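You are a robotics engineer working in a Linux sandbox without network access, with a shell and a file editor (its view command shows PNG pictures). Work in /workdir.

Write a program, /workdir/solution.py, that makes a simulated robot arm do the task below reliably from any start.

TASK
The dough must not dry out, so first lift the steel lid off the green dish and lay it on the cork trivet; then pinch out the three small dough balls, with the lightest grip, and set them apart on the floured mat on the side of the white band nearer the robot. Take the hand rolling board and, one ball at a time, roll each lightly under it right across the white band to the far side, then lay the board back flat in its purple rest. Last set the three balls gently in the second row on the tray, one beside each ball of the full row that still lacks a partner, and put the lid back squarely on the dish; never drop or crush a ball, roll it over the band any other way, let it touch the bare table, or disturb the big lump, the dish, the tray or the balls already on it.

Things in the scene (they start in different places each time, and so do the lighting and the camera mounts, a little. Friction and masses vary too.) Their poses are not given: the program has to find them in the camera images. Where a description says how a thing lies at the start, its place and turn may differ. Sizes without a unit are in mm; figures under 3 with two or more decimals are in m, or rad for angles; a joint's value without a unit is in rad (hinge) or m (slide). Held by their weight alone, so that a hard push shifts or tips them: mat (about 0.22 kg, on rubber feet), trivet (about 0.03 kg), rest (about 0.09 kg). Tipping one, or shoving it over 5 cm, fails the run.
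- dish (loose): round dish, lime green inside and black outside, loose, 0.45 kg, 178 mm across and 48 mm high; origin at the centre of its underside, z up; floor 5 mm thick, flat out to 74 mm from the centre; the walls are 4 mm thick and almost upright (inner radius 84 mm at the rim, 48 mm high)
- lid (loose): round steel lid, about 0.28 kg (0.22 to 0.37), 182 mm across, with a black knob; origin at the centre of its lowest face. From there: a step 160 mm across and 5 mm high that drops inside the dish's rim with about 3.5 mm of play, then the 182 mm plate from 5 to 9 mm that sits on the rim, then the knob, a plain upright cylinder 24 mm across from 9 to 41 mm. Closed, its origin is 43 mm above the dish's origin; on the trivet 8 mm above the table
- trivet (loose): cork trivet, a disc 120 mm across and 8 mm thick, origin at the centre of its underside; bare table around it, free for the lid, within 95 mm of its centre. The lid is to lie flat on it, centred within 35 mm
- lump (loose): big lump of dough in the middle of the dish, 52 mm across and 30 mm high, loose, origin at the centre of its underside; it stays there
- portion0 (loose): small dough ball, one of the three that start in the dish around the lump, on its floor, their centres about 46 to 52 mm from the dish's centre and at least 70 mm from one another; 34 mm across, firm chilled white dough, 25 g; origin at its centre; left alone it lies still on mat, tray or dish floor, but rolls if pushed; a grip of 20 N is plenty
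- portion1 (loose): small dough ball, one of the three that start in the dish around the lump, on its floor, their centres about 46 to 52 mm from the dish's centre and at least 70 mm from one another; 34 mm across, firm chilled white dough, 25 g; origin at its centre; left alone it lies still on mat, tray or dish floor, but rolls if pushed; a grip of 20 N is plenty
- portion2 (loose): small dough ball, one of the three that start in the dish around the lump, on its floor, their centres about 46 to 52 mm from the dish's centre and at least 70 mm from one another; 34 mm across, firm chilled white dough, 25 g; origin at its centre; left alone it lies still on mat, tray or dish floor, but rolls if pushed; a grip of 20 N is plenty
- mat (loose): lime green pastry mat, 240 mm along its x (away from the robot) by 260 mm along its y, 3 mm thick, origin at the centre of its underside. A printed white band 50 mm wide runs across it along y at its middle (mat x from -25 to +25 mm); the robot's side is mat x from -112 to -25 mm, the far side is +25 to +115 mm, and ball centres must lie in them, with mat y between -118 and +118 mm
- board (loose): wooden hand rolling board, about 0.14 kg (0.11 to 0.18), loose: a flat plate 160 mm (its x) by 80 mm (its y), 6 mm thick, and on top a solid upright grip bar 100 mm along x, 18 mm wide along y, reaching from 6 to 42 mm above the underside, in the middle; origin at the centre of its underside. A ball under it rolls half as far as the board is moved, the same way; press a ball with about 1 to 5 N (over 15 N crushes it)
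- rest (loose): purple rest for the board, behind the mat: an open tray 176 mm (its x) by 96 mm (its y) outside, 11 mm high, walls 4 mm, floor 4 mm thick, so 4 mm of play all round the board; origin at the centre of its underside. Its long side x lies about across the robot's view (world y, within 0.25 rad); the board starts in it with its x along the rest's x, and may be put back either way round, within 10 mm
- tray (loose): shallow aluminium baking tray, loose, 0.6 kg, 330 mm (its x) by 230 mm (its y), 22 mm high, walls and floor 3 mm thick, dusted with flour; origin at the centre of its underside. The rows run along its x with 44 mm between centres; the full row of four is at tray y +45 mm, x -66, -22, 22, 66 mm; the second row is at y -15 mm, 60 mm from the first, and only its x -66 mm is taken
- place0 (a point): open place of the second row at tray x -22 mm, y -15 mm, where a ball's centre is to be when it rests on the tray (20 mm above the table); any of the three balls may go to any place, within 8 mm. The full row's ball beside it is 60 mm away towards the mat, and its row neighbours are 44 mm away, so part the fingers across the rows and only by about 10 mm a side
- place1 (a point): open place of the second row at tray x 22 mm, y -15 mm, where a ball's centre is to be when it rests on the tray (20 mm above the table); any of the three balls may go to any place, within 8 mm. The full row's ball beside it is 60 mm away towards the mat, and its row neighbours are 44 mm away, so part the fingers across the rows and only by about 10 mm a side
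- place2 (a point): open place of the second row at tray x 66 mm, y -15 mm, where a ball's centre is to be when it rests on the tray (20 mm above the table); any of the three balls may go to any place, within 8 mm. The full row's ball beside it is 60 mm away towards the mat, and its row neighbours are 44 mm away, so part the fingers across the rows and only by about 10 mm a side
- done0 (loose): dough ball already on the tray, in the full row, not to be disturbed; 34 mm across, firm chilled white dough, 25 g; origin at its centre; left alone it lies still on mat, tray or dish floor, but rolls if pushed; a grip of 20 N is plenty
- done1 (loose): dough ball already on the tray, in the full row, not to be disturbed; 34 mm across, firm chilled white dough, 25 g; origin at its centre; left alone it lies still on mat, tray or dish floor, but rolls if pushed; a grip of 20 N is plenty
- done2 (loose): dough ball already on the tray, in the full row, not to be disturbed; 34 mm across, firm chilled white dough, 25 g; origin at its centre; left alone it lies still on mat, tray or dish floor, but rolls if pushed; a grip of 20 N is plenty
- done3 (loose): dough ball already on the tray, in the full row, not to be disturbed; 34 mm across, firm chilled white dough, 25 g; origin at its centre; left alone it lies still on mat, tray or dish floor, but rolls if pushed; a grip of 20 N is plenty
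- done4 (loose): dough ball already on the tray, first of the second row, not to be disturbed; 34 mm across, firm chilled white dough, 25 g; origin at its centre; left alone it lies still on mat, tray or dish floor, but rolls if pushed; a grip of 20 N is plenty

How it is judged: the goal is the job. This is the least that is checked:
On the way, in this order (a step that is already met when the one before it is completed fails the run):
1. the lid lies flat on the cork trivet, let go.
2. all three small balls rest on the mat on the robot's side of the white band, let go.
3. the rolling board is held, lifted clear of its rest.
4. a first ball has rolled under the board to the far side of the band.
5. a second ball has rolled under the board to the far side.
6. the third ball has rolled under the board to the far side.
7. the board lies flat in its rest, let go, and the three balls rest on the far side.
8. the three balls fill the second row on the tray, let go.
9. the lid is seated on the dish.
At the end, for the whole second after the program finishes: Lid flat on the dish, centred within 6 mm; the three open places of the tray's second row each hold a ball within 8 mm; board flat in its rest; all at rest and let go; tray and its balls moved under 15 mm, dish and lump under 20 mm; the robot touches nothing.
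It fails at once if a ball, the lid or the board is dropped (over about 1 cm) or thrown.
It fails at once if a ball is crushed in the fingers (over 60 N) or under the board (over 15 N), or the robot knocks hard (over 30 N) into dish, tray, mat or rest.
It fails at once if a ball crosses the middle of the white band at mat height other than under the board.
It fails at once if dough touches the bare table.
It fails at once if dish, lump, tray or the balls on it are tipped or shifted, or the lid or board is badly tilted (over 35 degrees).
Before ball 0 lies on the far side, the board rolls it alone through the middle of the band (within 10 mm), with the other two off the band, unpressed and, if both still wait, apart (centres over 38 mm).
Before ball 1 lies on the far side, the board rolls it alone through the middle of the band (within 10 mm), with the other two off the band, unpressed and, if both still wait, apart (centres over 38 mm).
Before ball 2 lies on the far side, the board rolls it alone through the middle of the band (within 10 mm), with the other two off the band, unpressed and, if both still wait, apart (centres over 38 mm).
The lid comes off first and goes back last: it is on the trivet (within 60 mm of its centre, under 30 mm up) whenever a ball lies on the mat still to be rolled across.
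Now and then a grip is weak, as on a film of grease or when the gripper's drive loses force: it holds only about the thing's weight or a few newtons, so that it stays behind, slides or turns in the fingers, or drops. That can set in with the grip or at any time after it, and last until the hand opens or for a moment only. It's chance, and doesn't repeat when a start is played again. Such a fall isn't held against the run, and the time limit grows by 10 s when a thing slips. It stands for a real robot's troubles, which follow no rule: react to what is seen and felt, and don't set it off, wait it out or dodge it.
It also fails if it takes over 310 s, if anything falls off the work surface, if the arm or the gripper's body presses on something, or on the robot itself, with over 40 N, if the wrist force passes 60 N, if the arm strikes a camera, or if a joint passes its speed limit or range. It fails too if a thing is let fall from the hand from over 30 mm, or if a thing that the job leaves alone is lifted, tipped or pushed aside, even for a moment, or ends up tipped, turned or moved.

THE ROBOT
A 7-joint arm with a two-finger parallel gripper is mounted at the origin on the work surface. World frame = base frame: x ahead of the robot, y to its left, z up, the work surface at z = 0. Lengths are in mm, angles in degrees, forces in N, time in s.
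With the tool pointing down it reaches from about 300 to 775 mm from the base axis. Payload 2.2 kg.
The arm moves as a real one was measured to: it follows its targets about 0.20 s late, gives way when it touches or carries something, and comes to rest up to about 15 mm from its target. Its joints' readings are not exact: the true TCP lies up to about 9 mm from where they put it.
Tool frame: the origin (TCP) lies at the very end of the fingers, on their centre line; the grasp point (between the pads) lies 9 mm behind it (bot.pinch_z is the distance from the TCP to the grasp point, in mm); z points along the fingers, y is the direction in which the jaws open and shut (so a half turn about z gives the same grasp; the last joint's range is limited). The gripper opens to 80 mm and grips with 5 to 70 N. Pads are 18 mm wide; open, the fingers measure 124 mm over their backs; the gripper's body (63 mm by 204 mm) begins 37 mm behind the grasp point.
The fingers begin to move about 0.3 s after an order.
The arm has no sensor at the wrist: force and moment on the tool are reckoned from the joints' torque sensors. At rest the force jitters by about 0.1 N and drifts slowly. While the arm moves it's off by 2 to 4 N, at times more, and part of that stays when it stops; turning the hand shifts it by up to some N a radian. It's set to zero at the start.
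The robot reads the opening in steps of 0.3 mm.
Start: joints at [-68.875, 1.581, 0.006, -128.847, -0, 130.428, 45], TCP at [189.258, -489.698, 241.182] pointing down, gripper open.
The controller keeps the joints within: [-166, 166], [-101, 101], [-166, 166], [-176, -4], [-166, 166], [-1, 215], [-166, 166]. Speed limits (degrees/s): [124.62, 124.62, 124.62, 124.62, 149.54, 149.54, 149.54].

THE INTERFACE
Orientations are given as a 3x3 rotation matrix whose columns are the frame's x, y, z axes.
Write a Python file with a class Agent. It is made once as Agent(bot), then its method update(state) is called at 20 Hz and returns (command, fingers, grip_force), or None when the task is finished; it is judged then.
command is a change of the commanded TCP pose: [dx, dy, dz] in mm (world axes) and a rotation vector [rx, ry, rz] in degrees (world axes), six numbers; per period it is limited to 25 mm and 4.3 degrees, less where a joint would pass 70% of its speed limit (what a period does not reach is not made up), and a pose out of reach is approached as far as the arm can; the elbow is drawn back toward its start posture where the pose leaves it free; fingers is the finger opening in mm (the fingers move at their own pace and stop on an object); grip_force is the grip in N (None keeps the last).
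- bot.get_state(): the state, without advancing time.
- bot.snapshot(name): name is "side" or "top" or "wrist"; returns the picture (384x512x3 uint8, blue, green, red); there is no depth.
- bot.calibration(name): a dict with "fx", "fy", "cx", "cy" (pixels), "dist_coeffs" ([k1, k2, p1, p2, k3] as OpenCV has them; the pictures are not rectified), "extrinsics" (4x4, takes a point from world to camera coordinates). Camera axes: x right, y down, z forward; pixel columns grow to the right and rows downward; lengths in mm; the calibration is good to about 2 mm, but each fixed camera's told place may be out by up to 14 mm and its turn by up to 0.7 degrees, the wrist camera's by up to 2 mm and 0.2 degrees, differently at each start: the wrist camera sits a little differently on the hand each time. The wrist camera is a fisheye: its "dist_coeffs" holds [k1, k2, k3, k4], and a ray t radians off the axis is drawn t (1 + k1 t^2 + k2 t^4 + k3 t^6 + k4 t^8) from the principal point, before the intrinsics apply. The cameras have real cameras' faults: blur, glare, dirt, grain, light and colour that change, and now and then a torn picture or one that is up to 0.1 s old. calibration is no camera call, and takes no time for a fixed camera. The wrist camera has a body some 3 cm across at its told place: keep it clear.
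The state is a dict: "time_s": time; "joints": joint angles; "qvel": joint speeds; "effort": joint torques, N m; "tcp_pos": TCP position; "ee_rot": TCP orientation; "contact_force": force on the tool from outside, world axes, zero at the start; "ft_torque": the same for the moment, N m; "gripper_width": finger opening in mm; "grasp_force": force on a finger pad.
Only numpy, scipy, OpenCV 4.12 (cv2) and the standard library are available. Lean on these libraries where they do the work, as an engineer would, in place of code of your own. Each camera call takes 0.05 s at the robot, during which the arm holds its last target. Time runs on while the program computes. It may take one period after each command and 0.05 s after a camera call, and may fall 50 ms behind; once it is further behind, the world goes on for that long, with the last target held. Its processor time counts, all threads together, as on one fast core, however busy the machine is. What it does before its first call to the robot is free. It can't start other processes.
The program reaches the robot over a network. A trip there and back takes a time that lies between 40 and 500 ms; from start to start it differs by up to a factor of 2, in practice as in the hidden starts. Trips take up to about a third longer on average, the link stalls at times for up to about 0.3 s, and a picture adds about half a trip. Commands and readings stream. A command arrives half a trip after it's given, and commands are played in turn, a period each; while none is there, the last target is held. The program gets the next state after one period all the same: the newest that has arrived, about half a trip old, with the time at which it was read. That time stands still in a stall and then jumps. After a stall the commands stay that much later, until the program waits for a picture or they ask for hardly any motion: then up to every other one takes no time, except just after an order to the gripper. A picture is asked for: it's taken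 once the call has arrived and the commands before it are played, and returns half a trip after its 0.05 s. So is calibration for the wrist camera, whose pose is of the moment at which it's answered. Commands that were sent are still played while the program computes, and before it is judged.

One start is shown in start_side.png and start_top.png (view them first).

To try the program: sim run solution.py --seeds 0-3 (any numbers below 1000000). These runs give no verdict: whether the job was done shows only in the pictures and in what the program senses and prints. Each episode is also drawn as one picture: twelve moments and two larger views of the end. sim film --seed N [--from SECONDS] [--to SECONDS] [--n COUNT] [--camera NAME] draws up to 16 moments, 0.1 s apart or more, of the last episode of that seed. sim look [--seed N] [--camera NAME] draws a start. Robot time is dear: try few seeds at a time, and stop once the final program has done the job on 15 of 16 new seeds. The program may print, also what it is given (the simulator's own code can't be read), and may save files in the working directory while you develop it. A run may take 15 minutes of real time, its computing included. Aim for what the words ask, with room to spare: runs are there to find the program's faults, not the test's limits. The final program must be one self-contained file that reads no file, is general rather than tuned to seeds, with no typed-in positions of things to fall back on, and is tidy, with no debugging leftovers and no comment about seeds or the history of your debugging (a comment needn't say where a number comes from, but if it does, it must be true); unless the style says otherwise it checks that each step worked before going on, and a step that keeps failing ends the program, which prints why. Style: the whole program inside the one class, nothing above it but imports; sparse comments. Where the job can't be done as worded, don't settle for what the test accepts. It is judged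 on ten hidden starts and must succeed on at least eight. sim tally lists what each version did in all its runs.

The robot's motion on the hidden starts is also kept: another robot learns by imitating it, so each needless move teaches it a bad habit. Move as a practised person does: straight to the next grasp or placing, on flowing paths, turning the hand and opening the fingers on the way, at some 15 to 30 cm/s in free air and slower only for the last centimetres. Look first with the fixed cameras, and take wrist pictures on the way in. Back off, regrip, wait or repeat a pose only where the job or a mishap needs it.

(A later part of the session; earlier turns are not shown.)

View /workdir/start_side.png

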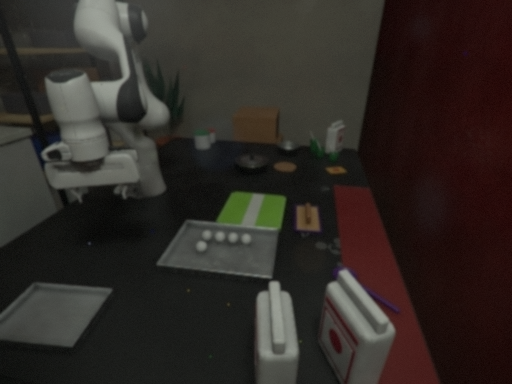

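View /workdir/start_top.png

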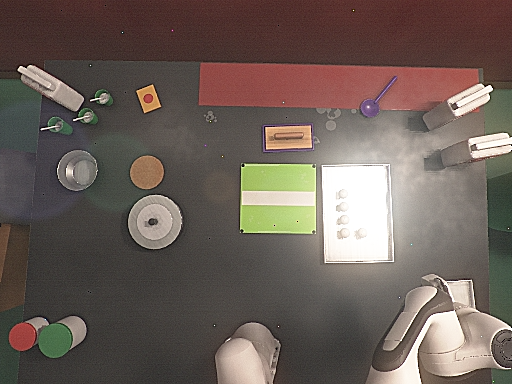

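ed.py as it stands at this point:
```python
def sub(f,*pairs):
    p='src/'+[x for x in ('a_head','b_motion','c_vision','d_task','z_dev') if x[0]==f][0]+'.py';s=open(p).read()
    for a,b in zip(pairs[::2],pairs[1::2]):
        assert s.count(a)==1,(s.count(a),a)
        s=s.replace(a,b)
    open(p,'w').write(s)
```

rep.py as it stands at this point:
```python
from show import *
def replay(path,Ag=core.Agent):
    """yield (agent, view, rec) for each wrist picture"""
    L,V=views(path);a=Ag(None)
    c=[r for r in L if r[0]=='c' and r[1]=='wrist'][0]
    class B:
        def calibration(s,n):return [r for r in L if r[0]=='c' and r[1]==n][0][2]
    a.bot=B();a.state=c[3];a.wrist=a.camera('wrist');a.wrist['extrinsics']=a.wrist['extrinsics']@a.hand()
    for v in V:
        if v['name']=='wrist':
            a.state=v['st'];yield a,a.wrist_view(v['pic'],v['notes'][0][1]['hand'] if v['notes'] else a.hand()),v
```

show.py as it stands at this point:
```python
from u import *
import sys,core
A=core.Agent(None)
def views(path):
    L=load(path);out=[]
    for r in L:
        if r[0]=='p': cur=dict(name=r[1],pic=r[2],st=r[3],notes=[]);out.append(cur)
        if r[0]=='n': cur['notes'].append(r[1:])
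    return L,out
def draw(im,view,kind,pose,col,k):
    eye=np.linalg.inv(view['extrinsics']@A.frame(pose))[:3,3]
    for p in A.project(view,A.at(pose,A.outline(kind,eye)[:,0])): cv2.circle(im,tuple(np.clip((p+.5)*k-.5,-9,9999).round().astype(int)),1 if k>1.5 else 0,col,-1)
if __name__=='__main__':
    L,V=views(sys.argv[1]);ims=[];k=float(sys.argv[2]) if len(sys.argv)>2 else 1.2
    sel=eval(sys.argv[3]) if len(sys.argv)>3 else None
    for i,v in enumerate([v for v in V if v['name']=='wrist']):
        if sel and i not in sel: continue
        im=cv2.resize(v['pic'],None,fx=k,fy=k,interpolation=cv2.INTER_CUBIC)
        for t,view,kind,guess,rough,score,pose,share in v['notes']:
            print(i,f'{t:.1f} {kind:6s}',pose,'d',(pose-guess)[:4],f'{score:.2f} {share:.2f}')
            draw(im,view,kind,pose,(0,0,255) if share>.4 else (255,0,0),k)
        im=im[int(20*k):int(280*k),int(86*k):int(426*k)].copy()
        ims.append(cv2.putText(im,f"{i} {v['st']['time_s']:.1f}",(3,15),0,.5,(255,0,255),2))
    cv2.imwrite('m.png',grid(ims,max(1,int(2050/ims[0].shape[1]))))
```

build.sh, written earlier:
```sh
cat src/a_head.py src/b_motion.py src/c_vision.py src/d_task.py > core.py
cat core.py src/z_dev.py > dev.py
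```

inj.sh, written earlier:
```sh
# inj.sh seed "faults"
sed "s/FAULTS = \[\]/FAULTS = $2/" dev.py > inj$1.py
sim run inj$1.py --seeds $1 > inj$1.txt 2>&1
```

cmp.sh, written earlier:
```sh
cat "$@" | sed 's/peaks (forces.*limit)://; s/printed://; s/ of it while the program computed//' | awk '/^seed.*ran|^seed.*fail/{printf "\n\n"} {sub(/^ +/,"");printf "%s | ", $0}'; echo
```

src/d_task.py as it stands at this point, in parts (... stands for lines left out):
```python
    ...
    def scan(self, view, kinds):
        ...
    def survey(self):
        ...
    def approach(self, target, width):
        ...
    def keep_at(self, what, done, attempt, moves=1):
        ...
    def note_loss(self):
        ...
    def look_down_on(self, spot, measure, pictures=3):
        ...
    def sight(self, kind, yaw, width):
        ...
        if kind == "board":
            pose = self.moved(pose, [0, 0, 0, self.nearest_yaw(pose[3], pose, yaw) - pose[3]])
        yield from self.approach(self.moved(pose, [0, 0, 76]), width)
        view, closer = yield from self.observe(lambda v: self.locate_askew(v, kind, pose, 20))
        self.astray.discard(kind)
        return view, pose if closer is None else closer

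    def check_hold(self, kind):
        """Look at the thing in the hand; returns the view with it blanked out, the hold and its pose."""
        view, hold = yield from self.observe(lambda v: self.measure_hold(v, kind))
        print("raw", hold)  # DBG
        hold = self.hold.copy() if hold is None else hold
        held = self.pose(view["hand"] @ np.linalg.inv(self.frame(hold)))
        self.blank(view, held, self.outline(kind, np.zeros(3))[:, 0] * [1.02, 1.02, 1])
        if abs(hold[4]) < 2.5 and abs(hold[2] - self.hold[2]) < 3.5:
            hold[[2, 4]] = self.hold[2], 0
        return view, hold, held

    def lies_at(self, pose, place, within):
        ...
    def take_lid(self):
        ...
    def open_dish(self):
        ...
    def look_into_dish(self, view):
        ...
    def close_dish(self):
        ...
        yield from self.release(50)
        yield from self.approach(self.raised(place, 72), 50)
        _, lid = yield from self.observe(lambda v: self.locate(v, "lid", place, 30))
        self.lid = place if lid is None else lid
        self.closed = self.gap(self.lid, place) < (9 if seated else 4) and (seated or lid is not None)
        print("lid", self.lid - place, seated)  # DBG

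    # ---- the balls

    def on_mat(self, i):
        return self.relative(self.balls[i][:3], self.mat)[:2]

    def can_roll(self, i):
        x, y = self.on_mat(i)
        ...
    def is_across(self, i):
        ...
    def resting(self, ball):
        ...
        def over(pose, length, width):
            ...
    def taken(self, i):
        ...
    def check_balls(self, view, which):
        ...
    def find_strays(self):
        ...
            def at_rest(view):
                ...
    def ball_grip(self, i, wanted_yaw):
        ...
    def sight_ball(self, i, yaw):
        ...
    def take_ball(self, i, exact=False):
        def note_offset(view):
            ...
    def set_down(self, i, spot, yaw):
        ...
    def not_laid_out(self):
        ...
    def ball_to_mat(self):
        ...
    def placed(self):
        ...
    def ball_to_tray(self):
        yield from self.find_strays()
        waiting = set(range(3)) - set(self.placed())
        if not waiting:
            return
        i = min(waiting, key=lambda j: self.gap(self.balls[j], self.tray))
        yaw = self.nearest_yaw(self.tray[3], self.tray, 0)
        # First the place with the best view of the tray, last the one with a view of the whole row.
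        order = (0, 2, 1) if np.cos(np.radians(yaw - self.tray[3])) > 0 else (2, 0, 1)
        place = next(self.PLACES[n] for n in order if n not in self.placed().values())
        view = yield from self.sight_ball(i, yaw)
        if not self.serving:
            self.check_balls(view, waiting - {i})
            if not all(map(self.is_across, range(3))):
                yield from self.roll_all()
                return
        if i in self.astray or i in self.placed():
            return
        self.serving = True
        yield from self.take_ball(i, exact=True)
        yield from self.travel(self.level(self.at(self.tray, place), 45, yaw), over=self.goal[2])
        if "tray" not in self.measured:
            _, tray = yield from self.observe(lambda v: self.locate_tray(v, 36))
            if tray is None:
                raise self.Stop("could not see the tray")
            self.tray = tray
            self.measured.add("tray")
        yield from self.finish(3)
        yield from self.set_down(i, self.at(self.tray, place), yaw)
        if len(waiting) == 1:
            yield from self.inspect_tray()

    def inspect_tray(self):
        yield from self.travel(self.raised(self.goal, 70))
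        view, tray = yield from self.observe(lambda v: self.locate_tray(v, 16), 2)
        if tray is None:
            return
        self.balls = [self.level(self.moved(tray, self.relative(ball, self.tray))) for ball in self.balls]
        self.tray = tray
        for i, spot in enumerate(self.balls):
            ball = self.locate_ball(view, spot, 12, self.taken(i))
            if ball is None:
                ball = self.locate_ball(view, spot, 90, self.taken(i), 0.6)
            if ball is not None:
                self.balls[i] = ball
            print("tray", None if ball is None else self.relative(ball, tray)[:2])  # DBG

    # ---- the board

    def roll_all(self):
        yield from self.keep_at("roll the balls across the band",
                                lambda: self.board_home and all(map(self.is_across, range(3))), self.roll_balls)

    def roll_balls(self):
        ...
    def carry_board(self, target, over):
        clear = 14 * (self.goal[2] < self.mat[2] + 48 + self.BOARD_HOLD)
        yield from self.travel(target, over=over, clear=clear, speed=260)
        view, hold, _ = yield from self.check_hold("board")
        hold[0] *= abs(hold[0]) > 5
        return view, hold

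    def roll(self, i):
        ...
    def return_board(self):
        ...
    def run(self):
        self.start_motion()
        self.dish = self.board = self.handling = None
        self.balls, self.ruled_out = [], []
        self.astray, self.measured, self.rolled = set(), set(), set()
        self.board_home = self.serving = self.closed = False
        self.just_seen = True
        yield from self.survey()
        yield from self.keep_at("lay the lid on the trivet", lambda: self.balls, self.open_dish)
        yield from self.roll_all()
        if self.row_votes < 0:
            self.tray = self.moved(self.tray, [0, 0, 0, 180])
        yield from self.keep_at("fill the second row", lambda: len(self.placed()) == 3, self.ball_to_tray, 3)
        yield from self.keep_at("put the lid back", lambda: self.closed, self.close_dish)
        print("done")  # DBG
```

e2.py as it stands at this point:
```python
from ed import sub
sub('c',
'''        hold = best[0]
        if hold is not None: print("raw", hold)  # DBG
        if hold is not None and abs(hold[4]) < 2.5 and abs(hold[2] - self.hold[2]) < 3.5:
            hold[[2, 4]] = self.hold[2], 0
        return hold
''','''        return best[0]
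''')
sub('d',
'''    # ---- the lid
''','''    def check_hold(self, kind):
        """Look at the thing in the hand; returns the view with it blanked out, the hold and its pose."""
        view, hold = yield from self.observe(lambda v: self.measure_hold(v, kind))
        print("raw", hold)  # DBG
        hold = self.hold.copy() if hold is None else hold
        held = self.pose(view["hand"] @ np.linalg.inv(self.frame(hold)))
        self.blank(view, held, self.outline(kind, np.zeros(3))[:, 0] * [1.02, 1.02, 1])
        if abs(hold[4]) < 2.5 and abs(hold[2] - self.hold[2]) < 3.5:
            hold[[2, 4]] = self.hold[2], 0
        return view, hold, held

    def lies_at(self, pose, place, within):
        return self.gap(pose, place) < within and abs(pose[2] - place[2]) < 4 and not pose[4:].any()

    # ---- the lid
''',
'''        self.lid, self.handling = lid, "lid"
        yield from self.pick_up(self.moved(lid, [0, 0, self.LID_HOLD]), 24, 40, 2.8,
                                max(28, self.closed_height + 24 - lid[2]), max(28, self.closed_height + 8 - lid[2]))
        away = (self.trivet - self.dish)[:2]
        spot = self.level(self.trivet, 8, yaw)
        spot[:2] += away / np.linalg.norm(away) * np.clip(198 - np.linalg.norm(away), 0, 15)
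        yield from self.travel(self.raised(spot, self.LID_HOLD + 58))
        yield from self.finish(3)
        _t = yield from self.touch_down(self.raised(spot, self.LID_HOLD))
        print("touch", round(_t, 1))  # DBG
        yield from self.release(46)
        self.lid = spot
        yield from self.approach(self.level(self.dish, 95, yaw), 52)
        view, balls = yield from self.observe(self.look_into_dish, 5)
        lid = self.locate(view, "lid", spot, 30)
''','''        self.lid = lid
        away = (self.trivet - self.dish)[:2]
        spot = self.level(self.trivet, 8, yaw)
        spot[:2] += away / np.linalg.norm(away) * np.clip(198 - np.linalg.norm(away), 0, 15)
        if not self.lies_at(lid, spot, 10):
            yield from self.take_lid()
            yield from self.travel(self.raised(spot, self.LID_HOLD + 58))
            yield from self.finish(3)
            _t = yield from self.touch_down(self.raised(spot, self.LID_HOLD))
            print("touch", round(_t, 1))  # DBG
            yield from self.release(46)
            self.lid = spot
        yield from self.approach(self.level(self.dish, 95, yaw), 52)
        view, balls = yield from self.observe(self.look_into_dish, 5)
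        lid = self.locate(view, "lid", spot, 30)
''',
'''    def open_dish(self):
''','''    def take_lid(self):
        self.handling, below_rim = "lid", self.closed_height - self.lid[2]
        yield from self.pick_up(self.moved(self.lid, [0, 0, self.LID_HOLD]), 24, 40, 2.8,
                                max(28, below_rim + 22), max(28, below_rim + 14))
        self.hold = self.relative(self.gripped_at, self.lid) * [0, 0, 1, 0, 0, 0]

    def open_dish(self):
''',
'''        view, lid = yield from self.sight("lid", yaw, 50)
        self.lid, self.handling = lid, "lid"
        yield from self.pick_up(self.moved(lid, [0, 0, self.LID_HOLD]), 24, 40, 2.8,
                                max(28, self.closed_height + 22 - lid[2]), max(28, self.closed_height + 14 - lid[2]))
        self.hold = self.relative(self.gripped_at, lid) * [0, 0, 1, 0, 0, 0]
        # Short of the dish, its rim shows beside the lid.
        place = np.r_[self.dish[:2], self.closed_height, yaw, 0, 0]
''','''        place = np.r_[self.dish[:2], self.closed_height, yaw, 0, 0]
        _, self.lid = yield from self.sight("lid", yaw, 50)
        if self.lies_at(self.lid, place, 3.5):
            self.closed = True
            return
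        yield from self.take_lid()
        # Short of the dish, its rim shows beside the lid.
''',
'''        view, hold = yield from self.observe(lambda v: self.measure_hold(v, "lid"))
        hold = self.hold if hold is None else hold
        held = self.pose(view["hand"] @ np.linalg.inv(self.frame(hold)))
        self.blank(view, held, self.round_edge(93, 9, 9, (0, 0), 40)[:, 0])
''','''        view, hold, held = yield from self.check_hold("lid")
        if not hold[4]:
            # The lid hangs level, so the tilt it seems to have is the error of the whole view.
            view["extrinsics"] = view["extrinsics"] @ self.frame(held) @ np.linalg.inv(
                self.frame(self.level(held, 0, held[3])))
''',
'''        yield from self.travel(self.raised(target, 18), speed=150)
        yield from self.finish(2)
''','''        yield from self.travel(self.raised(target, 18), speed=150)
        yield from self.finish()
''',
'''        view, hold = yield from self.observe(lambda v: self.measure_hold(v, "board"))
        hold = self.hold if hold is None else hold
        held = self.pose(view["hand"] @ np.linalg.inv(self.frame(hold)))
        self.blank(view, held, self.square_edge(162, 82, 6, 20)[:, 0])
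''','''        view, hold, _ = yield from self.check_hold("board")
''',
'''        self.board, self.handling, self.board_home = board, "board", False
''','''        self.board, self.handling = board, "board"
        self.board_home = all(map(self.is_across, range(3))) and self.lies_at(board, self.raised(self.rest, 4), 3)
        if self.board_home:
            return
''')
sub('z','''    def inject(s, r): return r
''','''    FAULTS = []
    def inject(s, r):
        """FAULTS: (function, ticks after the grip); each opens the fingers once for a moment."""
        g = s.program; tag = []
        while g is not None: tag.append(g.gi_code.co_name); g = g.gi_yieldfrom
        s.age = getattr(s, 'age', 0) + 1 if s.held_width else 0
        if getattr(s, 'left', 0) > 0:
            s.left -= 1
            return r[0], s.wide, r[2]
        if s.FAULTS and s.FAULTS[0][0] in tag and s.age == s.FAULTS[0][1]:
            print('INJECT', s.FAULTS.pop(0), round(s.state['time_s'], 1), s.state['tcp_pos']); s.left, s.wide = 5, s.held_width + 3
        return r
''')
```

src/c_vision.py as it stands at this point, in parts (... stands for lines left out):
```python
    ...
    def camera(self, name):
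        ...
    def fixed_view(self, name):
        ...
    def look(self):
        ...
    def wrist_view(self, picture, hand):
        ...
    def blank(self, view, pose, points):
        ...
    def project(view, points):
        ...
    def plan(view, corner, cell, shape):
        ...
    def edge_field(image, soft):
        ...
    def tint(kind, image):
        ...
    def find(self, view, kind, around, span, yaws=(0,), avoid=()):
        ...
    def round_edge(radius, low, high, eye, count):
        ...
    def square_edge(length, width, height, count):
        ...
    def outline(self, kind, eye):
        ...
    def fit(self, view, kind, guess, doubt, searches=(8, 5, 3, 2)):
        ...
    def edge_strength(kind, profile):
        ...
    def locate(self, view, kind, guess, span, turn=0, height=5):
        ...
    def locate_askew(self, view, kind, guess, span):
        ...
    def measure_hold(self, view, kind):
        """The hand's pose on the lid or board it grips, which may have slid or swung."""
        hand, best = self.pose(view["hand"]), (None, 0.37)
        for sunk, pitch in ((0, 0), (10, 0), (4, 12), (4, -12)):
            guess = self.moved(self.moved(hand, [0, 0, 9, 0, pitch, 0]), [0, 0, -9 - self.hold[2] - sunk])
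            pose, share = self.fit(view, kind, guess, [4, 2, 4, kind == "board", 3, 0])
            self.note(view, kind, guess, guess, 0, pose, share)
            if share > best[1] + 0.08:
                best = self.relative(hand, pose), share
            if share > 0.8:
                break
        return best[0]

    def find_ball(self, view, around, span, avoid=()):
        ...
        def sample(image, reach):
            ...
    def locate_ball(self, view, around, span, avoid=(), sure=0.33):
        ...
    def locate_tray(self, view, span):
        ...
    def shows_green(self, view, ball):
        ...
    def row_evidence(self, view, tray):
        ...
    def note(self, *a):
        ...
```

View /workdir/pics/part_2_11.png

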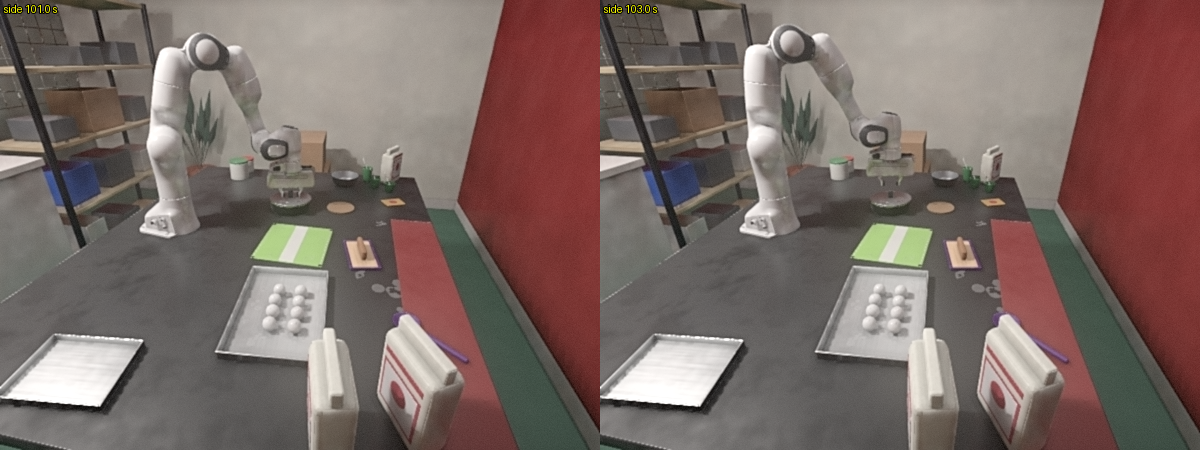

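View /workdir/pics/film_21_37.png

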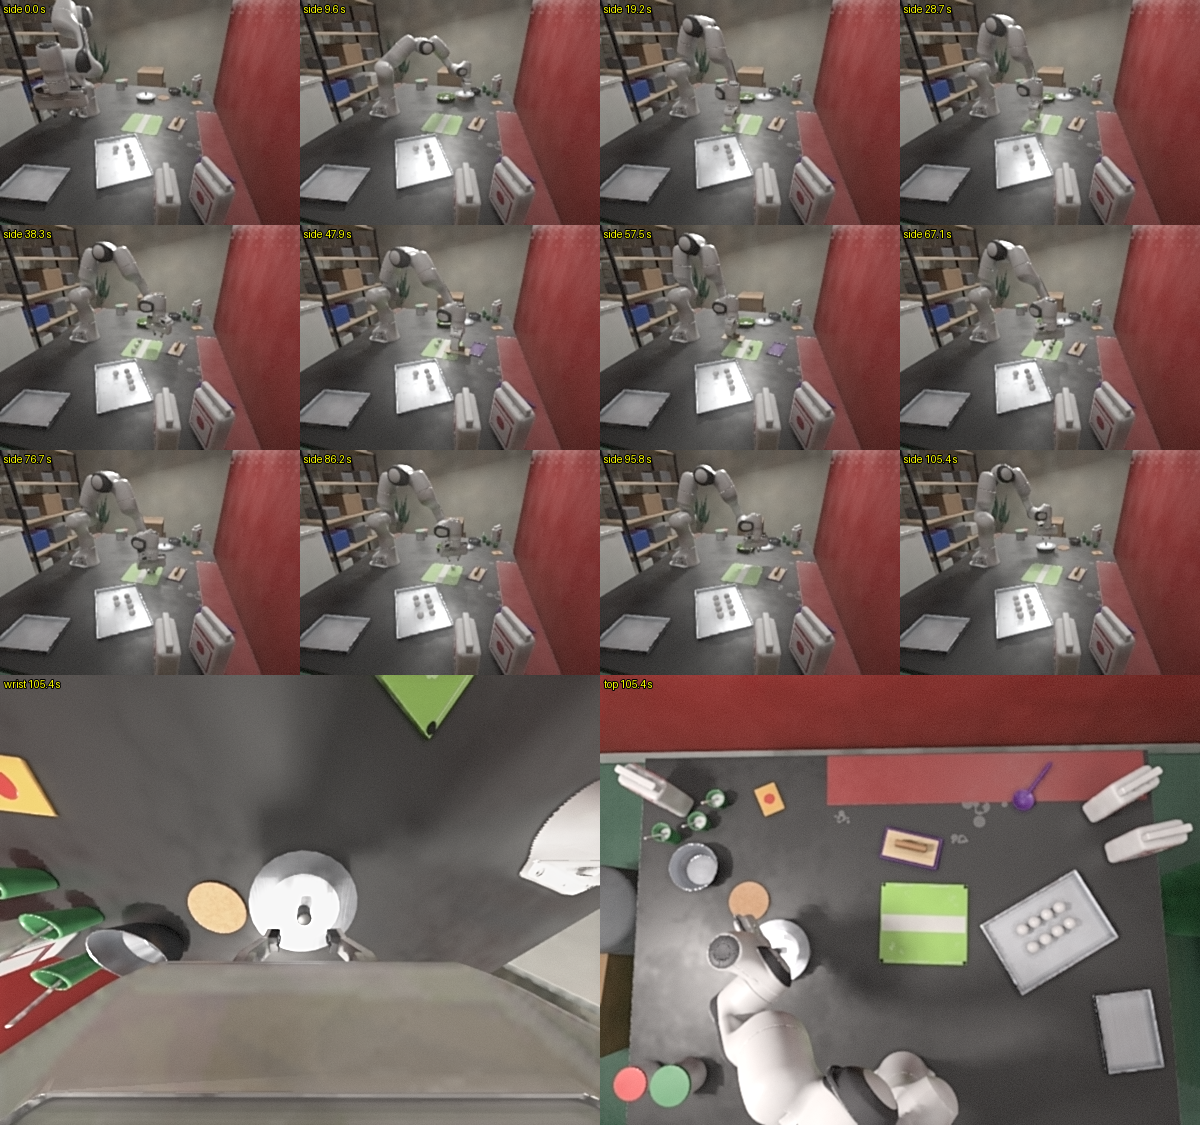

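```bash
cd /workdir && python3 - <<'EOF'
s=open('src/d_task.py').read()
a=s.index('    def check_hold(');b=s.index('    # ---- the balls')
new='''    def lies_at(self, pose, place, within, height=4):
        return self.gap(pose, place) < within and abs(pose[2] - place[2]) < height and not pose[4:].any()

    # ---- the lid

    def take_lid(self, watch=None):
        self.handling, below_rim = "lid", self.lid_home[2] - self.lid[2]
        yield from self.pick_up(self.moved(self.lid, [0, 0, self.LID_HOLD]), 24, 40, 2.8,
                                max(28, below_rim + 22), max(28, below_rim + 14), watch)
        self.hold = self.relative(self.gripped_at, self.lid) * [0, 0, 1, 0, 0, 0]

    def note_seat(self, view):
        """The closed lid as it looks from the grip; putting it back just so cancels the camera's errors."""
        if self.lid_seat is None:
            seat, share = self.fit(view, "lid", self.lid, self.HELD_DOUBT["lid"])
            self.note(view, "lid", self.lid, self.lid, 0, seat, share)
            self.lid_seat = seat if share > 0.5 else self.lid
            print("seat seen", seat - self.lid, share)  # DBG

    def open_dish(self):
        yaw = self.bearing(self.lid) - 20
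        view, lid = yield from self.sight("lid", yaw, 50)
        if self.dish is None:
            shift = self.level(lid - self.lid)
            self.mat, self.rest, self.tray, self.trivet = (
                pose + shift for pose in (self.mat, self.rest, self.tray, self.trivet))
            trivet = self.locate(view, "trivet", self.trivet, 30, height=1)
            self.trivet = self.trivet if trivet is None else trivet
            self.dish, self.lid_home = self.level(lid, -43), lid
        self.lid = lid
        away = (self.trivet - self.dish)[:2]
        spot = self.level(self.trivet, 8, yaw)
        spot[:2] += away / np.linalg.norm(away) * np.clip(198 - np.linalg.norm(away), 0, 15)
        if not self.lies_at(lid, spot, 10):
            yield from self.take_lid(self.note_seat)
            yield from self.travel(self.raised(spot, self.LID_HOLD + 58))
            yield from self.finish(3)
            _t = yield from self.touch_down(self.raised(spot, self.LID_HOLD))
            print("touch", round(_t, 1))  # DBG
            yield from self.release(46)
            self.lid = spot
        yield from self.approach(self.level(self.dish, 95, yaw), 52)
        view, balls = yield from self.observe(self.look_into_dish, 5)
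        lid = self.locate(view, "lid", spot, 30)
        if lid is not None and self.gap(lid, self.trivet) > 28:
            self.lid = lid
        elif balls is None:
            raise self.Stop("could not find three balls in the dish")
        else:
            self.balls = balls

    def look_into_dish(self, view):
        dish = self.locate(view, "dish", self.dish, 16, height=2)
        self.dish = self.dish if dish is None else dish
        balls = []
        for _ in range(3):
            taken = [(self.dish, 38)] + [(ball, 32) for ball in balls]
            balls.append(self.locate_ball(view, self.level(self.dish, 22), 66, taken))
            if balls[-1] is None:
                return None
        return balls

    def close_dish(self):
        _, self.lid = yield from self.sight("lid", self.lid_home[3], 50)
        print("lid", self.lid - self.lid_home)  # DBG
        self.closed = self.lies_at(self.lid, self.lid_home, 5, 1.7)
        if self.closed or self.lid_seat is None:
            return
        yield from self.take_lid()
        yield from self.travel(self.raised(self.lid_seat, self.LID_HOLD + 22), speed=240)
        _, hold = yield from self.observe(lambda v: self.measure_hold(v, "lid"))
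        print("hold", hold)  # DBG
        yield from self.seat(self.moved(self.lid_seat, self.hold if hold is None else hold))
        yield from self.release(50)
        self.lid = self.level(self.goal, self.lid_home[2] - self.goal[2], self.lid_home[3])

'''
s=s[:a]+new+s[b:]
open('src/d_task.py','w').write(s)
from ed import sub
sub('d','''        if self.closed or self.lid_seat is None:''','''        if self.closed:''',
'''        view, hold, _ = yield from self.check_hold("board")
''','''        view, hold = yield from self.observe(lambda v: self.measure_hold(v, "board"))
        print("raw", hold)  # DBG
        hold = self.hold.copy() if hold is None else hold
        held = self.pose(view["hand"] @ np.linalg.inv(self.frame(hold)))
        self.blank(view, held, self.square_edge(162, 82, 6, 20)[:, 0])
        # Slight shifts in the grip cannot be told from the errors of the fit.
        if abs(hold[4]) < 2.5 and abs(hold[2] - self.hold[2]) < 3.5:
            hold[[2, 4]] = self.hold[2], 0
''',
'self.dish = self.board = self.handling = None','self.dish = self.lid_seat = self.board = self.handling = None',
'lambda: self.closed, self.close_dish)','lambda: self.closed, self.close_dish, 2)')
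sub('c','[4, 2, 4, kind == "board", 3, 0]','self.HELD_DOUBT[kind]')
sub('a','''    LANES =''','''    HELD_DOUBT = {"lid": (4, 4, 4, 0, 3, 1.5), "board": (4, 2, 4, 1, 3, 0)}
    LANES =''')
EOF
sh build.sh; cat > lidan3.py <<'EOF'
from rep import *
import sys
np.set_printoptions(precision=1,suppress=True,linewidth=200)
for name in sys.argv[1:]:
    for a,v,rec in replay('d/'+name+'.pkl'):
        ks=[n[2] for n in rec['notes']]
        if ks and ks[0]=='lid' and ks[-1]=='dish':
            a.hold=np.r_[0,0,17.,0,0,0]; print(name,a.measure_hold(v,'lid'))
EOF
python3 lidan3.py r17519192 r17519988 r17519954 r17519731 r18039497 r18039156 r18039501; python3 show.py d/r18039497.pkl 2 "[14,15,16,17,18,19]"
```

View /workdir/m.png

```text
r17519192 [-3.3 -0.  16.9 -0.  -1.3  0.5]
r17519988 [-2.6  0.9 16.7 -0.  -0.5  1.1]
r17519954 [ 3.  -1.5 16.4 -0.   1.4 -0.7]
r17519731 [ 2.9  0.8 16.2 -0.   1.5 -0.8]
r18039497 [ 2.1 -0.8 16.  -0.   1.3 -0.6]
r18039156 [ 2.2 -0.5 15.7 -0.   1.5 -0.6]
r18039501 [-1.3 -0.8 17.2 -0.  -0.1  0.9]
14 75.2 ball   [503.5 -76.9  22.5   0.    0.    0. ] d [-0.2 -1.2  0.   0. ] 0.83 0.97
15 76.5 ball   [503.4 -75.6  22.5   0.    0.    0. ] d [-0.1  1.3  0.   0. ] 0.48 0.71
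16 78.6 ball   [503.9 -75.8  22.5   0.    0.    0. ] d [0.4 1.1 0.  0. ] 0.76 0.89
17 85.9 ball   [507.6  -4.8  22.5   0.    0.    0. ] d [ 2.  -1.1  0.   0. ] 0.69 0.75
18 87.2 ball   [506.9  -3.9  22.5   0.    0.    0. ] d [-0.6  0.9  0.   0. ] 0.69 0.92
19 92.9 tray   [ 411.7 -450.2    2.5  -60.    -0.8   -0.6] d [-3.6 -1.6  0.1 -0. ] 0.65 1.00
Traceback (most recent call last):
  File "/workdir/show.py", line 20, in <module>
    print(i,f'{t:.1f} {kind:6s}',pose,'d',(pose-guess)[:4],f'{score:.2f} {share:.2f}')
                                           ~~~~^~~~~~
ValueError: operands could not be broadcast together with shapes (6,) (3,)
```

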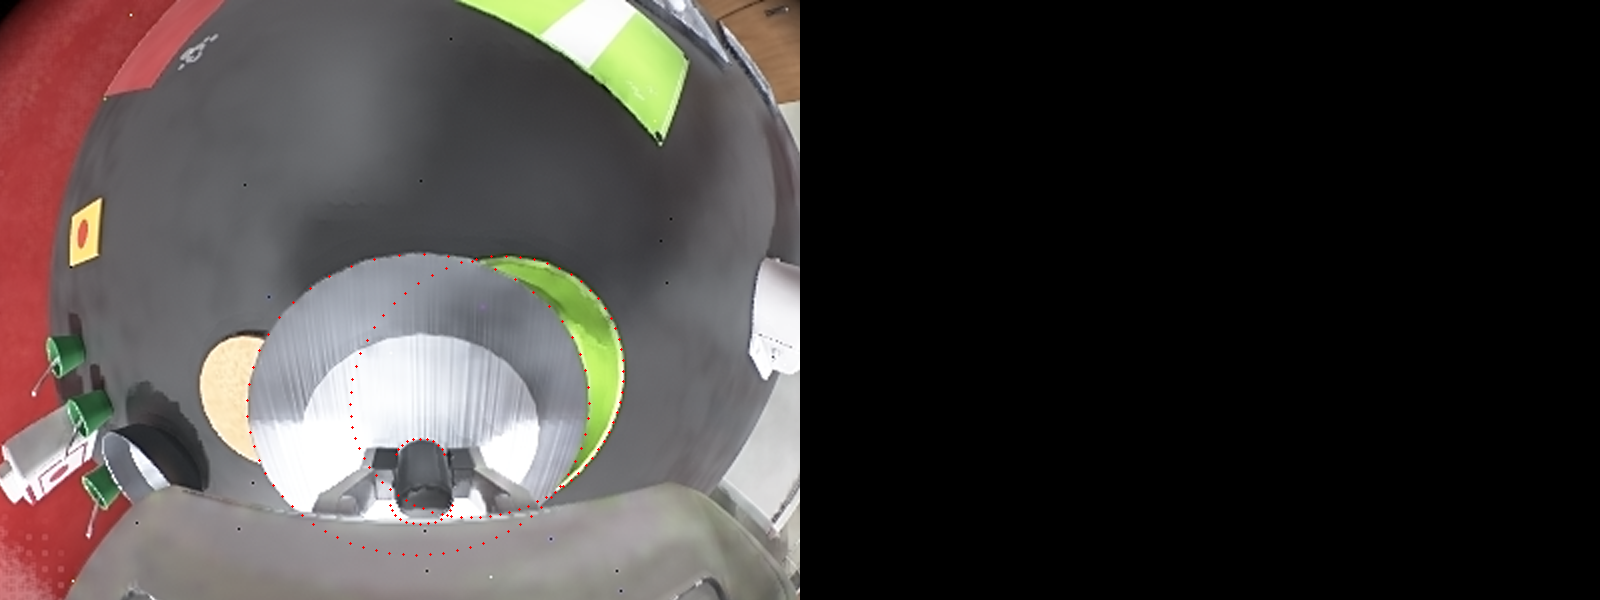

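```bash
cd /workdir && sed -i "s/(pose-guess)\[:4\]/pose[:3]-guess[:3]/" show.py && python3 show.py d/r18039497.pkl 2.5 "[13,19]"
```

View /workdir/m.png

```text
13 70.8 tray   [ 415.2 -449.6    2.9  -60.    -0.9   -0.7] d [-10.3 -20.5   2.7] 0.76 1.00
13 70.8 ball   [ 419.2 -371.5   22.3    0.     0.     0. ] d [-2. -2.  0.] 0.42 0.00
13 70.8 ball   [ 443.2 -407.1   22.3    0.     0.     0. ] d [-0.   0.5  0. ] 0.65 0.89
13 70.8 ball   [ 466.  -445.1   22.3    0.     0.     0. ] d [0.7 0.6 0. ] 0.58 0.86
13 70.8 ball   [ 487.  -483.1   22.3    0.     0.     0. ] d [-0.3  0.6  0. ] 0.69 0.86
13 70.8 ball   [ 366.8 -394.3   22.3    0.     0.     0. ] d [-2.5  5.2  0. ] 0.43 0.52
19 92.9 tray   [ 411.7 -450.2    2.5  -60.    -0.8   -0.6] d [-3.6 -1.6  0.1] 0.65 1.00
19 92.9 ball   [ 417.7 -370.2   22.9    0.     0.     0. ] d [0. 0. 0.] 0.00 0.00
19 92.9 ball   [ 433.7 -414.3   22.9    0.     0.     0. ] d [-6. -6.  0.] 0.12 0.00
19 92.9 ball   [ 463.  -447.8   22.9    0.     0.     0. ] d [ 1.2 -1.4  0. ] 0.23 0.31
19 92.9 ball   [ 483.6 -484.2   22.9    0.     0.     0. ] d [-0.1  0.3  0. ] 0.16 0.25
19 92.9 ball   [ 377.8 -397.    22.9    0.     0.     0. ] d [12.1  3.2  0. ] 0.22 0.30
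19 92.9 ball   [ 436.2 -512.    22.9    0.     0.     0. ] d [4.5 2.5 0. ] 0.21 0.25
19 92.9 ball   [ 436.2 -512.    22.9    0.     0.     0. ] d [4.5 2.5 0. ] 0.21 0.25
19 92.9 ball   [ 396.  -436.7   22.9    0.     0.     0. ] d [8.3 1.6 0. ] 0.22 0.25
19 92.9 ball   [ 393.5 -441.4   22.9    0.     0.     0. ] d [ 5.8 -3.1  0. ] 0.27 0.25
19 92.9 ball   [ 412.8 -476.6   22.9    0.     0.     0. ] d [ 3.1 -0.2  0. ] 0.19 0.33
19 92.9 ball   [ 413.1 -476.6   22.9    0.     0.     0. ] d [ 3.3 -0.2  0. ] 0.22 0.33
```

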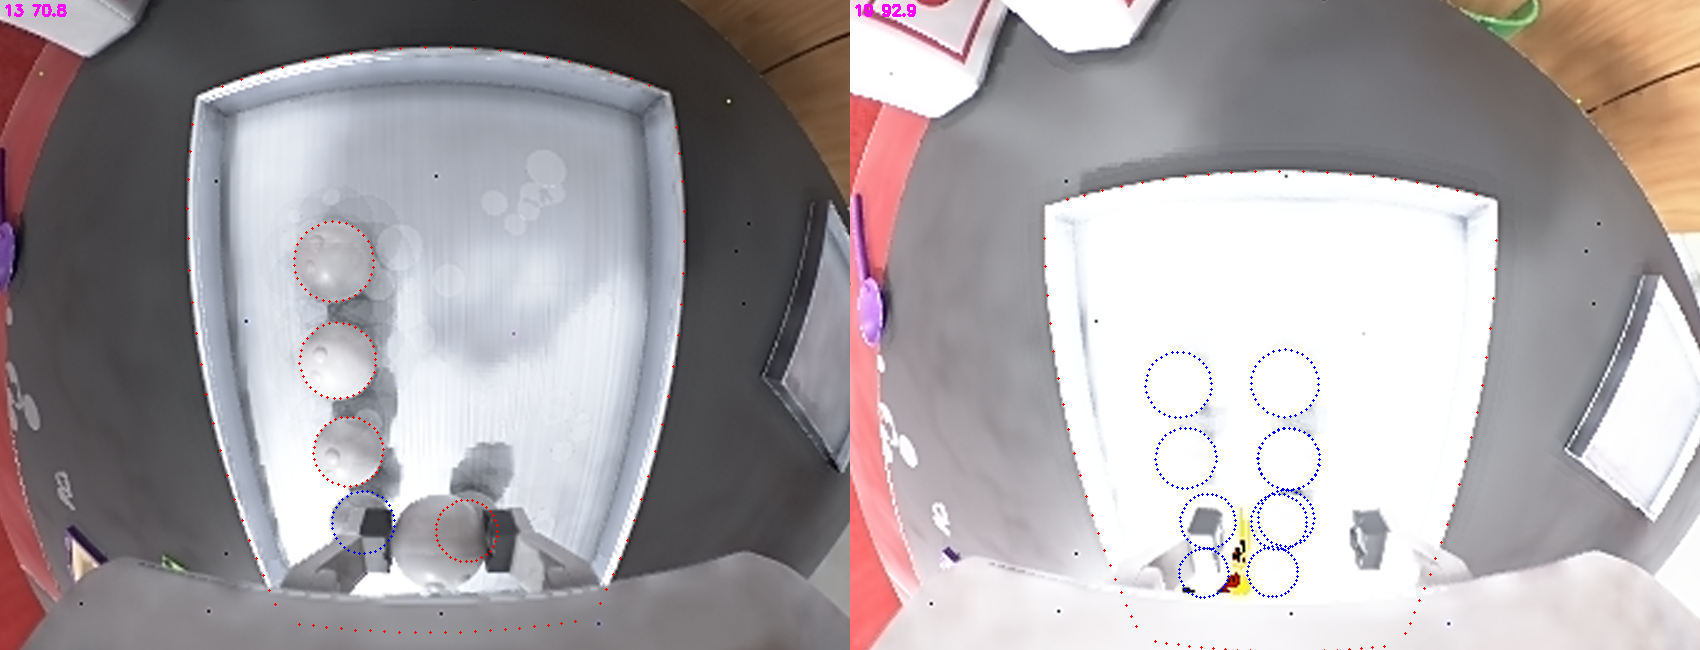

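```bash
cd /workdir && python3 - <<'EOF'
s=open('src/d_task.py').read()
a=s.index('    def inspect_tray(');b=s.index('    # ---- the board')
s=s[:a]+'''    def inspect_tray(self, view):
        """Measure the three balls on the tray; None if glare hides any, whose last place then stands."""
        tray = self.locate_tray(view, 16)
        if tray is None:
            return None
        self.balls = [self.level(self.moved(tray, self.relative(ball, self.tray))) for ball in self.balls]
        self.tray, seen = tray, 0
        for i, spot in enumerate(self.balls):
            ball = self.locate_ball(view, spot, 12, self.taken(i), 0.42)
            if ball is None:
                ball = self.locate_ball(view, spot, 90, self.taken(i), 0.6)
            if ball is not None:
                self.balls[i], seen = ball, seen + 1
            print("tray", None if ball is None else self.relative(ball, tray)[:2])  # DBG
        return seen == 3 or None

'''+s[b:]
open('src/d_task.py','w').write(s)
from ed import sub
sub('d','''            yield from self.inspect_tray()
''','''            yield from self.travel(self.raised(self.goal, 70))
            yield from self.observe(self.inspect_tray)
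''')
EOF
sh build.sh
sh inj.sh 12 "[('open_dish',24),('ball_to_tray',24)]" &
sh inj.sh 13 "[('ball_to_mat',6),('carry_board',24),('close_dish',26)]" &
sh inj.sh 14 "[('ball_to_mat',28),('roll',85)]" &
wait; sh cmp.sh inj12.txt inj13.txt inj14.txt
```

```text


seed 12: ran (109.59 s, 0.4 s) | {'wrist_N': 7.27, 'joint_speed': 0.55} |  | LOG d/r18375291.pkl | [468.2 -60.    0.   -1.1   0.    0. ] [669.2 -40.5   0.   96.    0.    0. ] [576. 444.   0.   0.   0.   0.] [ 483.9 -388.4    0.   -87.8    0.     0. ] [370. 354.  43.   0.   0.   0.] 0.89084315 [] | seat seen [-2.1 -0.   0.8  0.  -1.7 -0.2] 0.9 | weak grip, taking it afresh | INJECT ('open_dish', 24) 9.1 [461.4 384.5  93.3] | lost the grip while trying to lay the lid on the trivet | touch 4.6 | touch 0.2 | touch -1.2 | touch -0.7 | raw [-1.7  0.3 13.7 -0.  -2.   0. ] | btouch -1.1 | raw [-2.6  0.1 12.7 -0.5 -5.   0. ] | raw [-1.6 -0.  14.1 -0.2 -1.   0. ] | seat -0.2 | raw [-3.6 -0.  14.5 -0.6 -4.8  0. ] | raw [-2.6  0.1 15.5 -0.4 -1.1  0. ] | seat 1.5 | raw [-3.9  0.1 15.6 -0.5 -4.8  0. ] | raw [-2.8  0.1 16.8 -0.3 -0.7  0. ] | seat 1.8 | raw [-4.1  0.1 15.7 -0.4 -4.7  0. ] | raw [-2.9  0.  17.1 -0.1 -0.6  0. ] | seat 3.1 | raw [-4.1  0.2 15.8 -0.3 -3.7  0. ] | btouch -3.5 | raw [-3.8 -1.1 12.7 -0.7 -4.2  0.1] | raw [-3.2  0.1 17.3 -0.3 -0.4 -0. ] | seat 2.5 | stopped: could not roll the balls across the band | seed 12 drawn, picture: /workdir/pics/film_23_12.png | 1 run | 

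seed 13: ran (132.83 s, 1.09 s) | {'wrist_N': 4.82, 'joint_speed': 0.53} |  | LOG d/r18375180.pkl | [495.1   4.9   0.    3.1   0.    0. ] [704.8 -23.9   0.   96.    0.    0. ] [652. 328.   0.   0.   0.   0.] [ 520.4 -284.1    0.    -4.     0.     0. ] [382. 285.  43.   0.   0.   0.] 0.7481814 [] | seat seen [-2.1  1.2  0.7  0.  -1.3 -0.7] 0.86 | touch 1.1 | INJECT ('ball_to_mat', 6) 14.6 [423.4 286.6  17.3] | lost the grip while trying to set the balls out on the mat | touch -1.6 | touch -3.3 | touch -2.0 | INJECT ('carry_board', 24) 46.8 [606.7 -48.2  78.1] | lost the grip while trying to roll the balls across the band | raw [-0.3  1.7 10.8 -2.4  3.9 -0.1] | btouch -2.1 | raw [-0.3  1.7 10.6 -2.4  3.1 -0.1] | btouch -2.5 | raw [-0.2  1.6 10.7 -2.3  3.6 -0.1] | btouch -2.5 | raw [-0.4  1.7 11.4 -2.5  4.4 -0.2] | seat -0.9 | raw [-3.2  1.1 13.8 -0.4  1.3 -0. ] | btouch -2.3 | raw [-1.   1.  13.8 -0.   1.2 -0. ] | seat -1.5 | done balls [-0.1 -0.5  0.7 -0.6  1.4  0. ] | touch -0.3 | touch -0.1 | touch -0.2 | done balls [2.  0.1 2.1 0.6] | tray [-22.1 -17.6] | tray [ 22.4 -16.5] | tray [ 66.4 -15.9] | lid [276.9  47.  -33.5   0.    0.    0. ] | INJECT ('close_dish', 26) 122.0 [571.  308.7  85.5] | lost the grip while trying to put the lid back | lid [72.6 13.5  5.9  0.   0.   0. ] | hold [ 2.5  0.  17.2  0.   0.8  1.2] | seat 0.3 | lid [ 0.1 -0.4 -0.2  0.   0.   0. ] | done | seed 13 drawn, picture: /workdir/pics/film_22_13.png | 1 run | 

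seed 14: ran (60.03 s, 0.58 s) | {'wrist_N': 6.27, 'joint_speed': 0.56} |  | LOG d/r18375734.pkl | [477.9 -42.    0.   -1.9   0.    0. ] [714.8   4.2   0.  105.    0.    0. ] [600. 400.   0.   0.   0.   0.] [ 460.2 -298.2    0.    -3.8    0.     0. ] [400. 270.  43.   0.   0.   0.] 0.64299726 [] | seat seen [-2.   0.6  0.5  0.  -1.1 -0.4] 0.94 | touch 2.5 | weak grip, taking it afresh | INJECT ('ball_to_mat', 28) 17.2 [398.1 100.5  80.5] | lost the grip while trying to set the balls out on the mat | touch -1.1 | touch -1.9 | touch 11.0 | touch -3.3 | touch -2.0 | touch -2.2 | stopped: could not set the balls out on the mat | seed 14 drawn, picture: /workdir/pics/film_24_14.png | 1 run |
```

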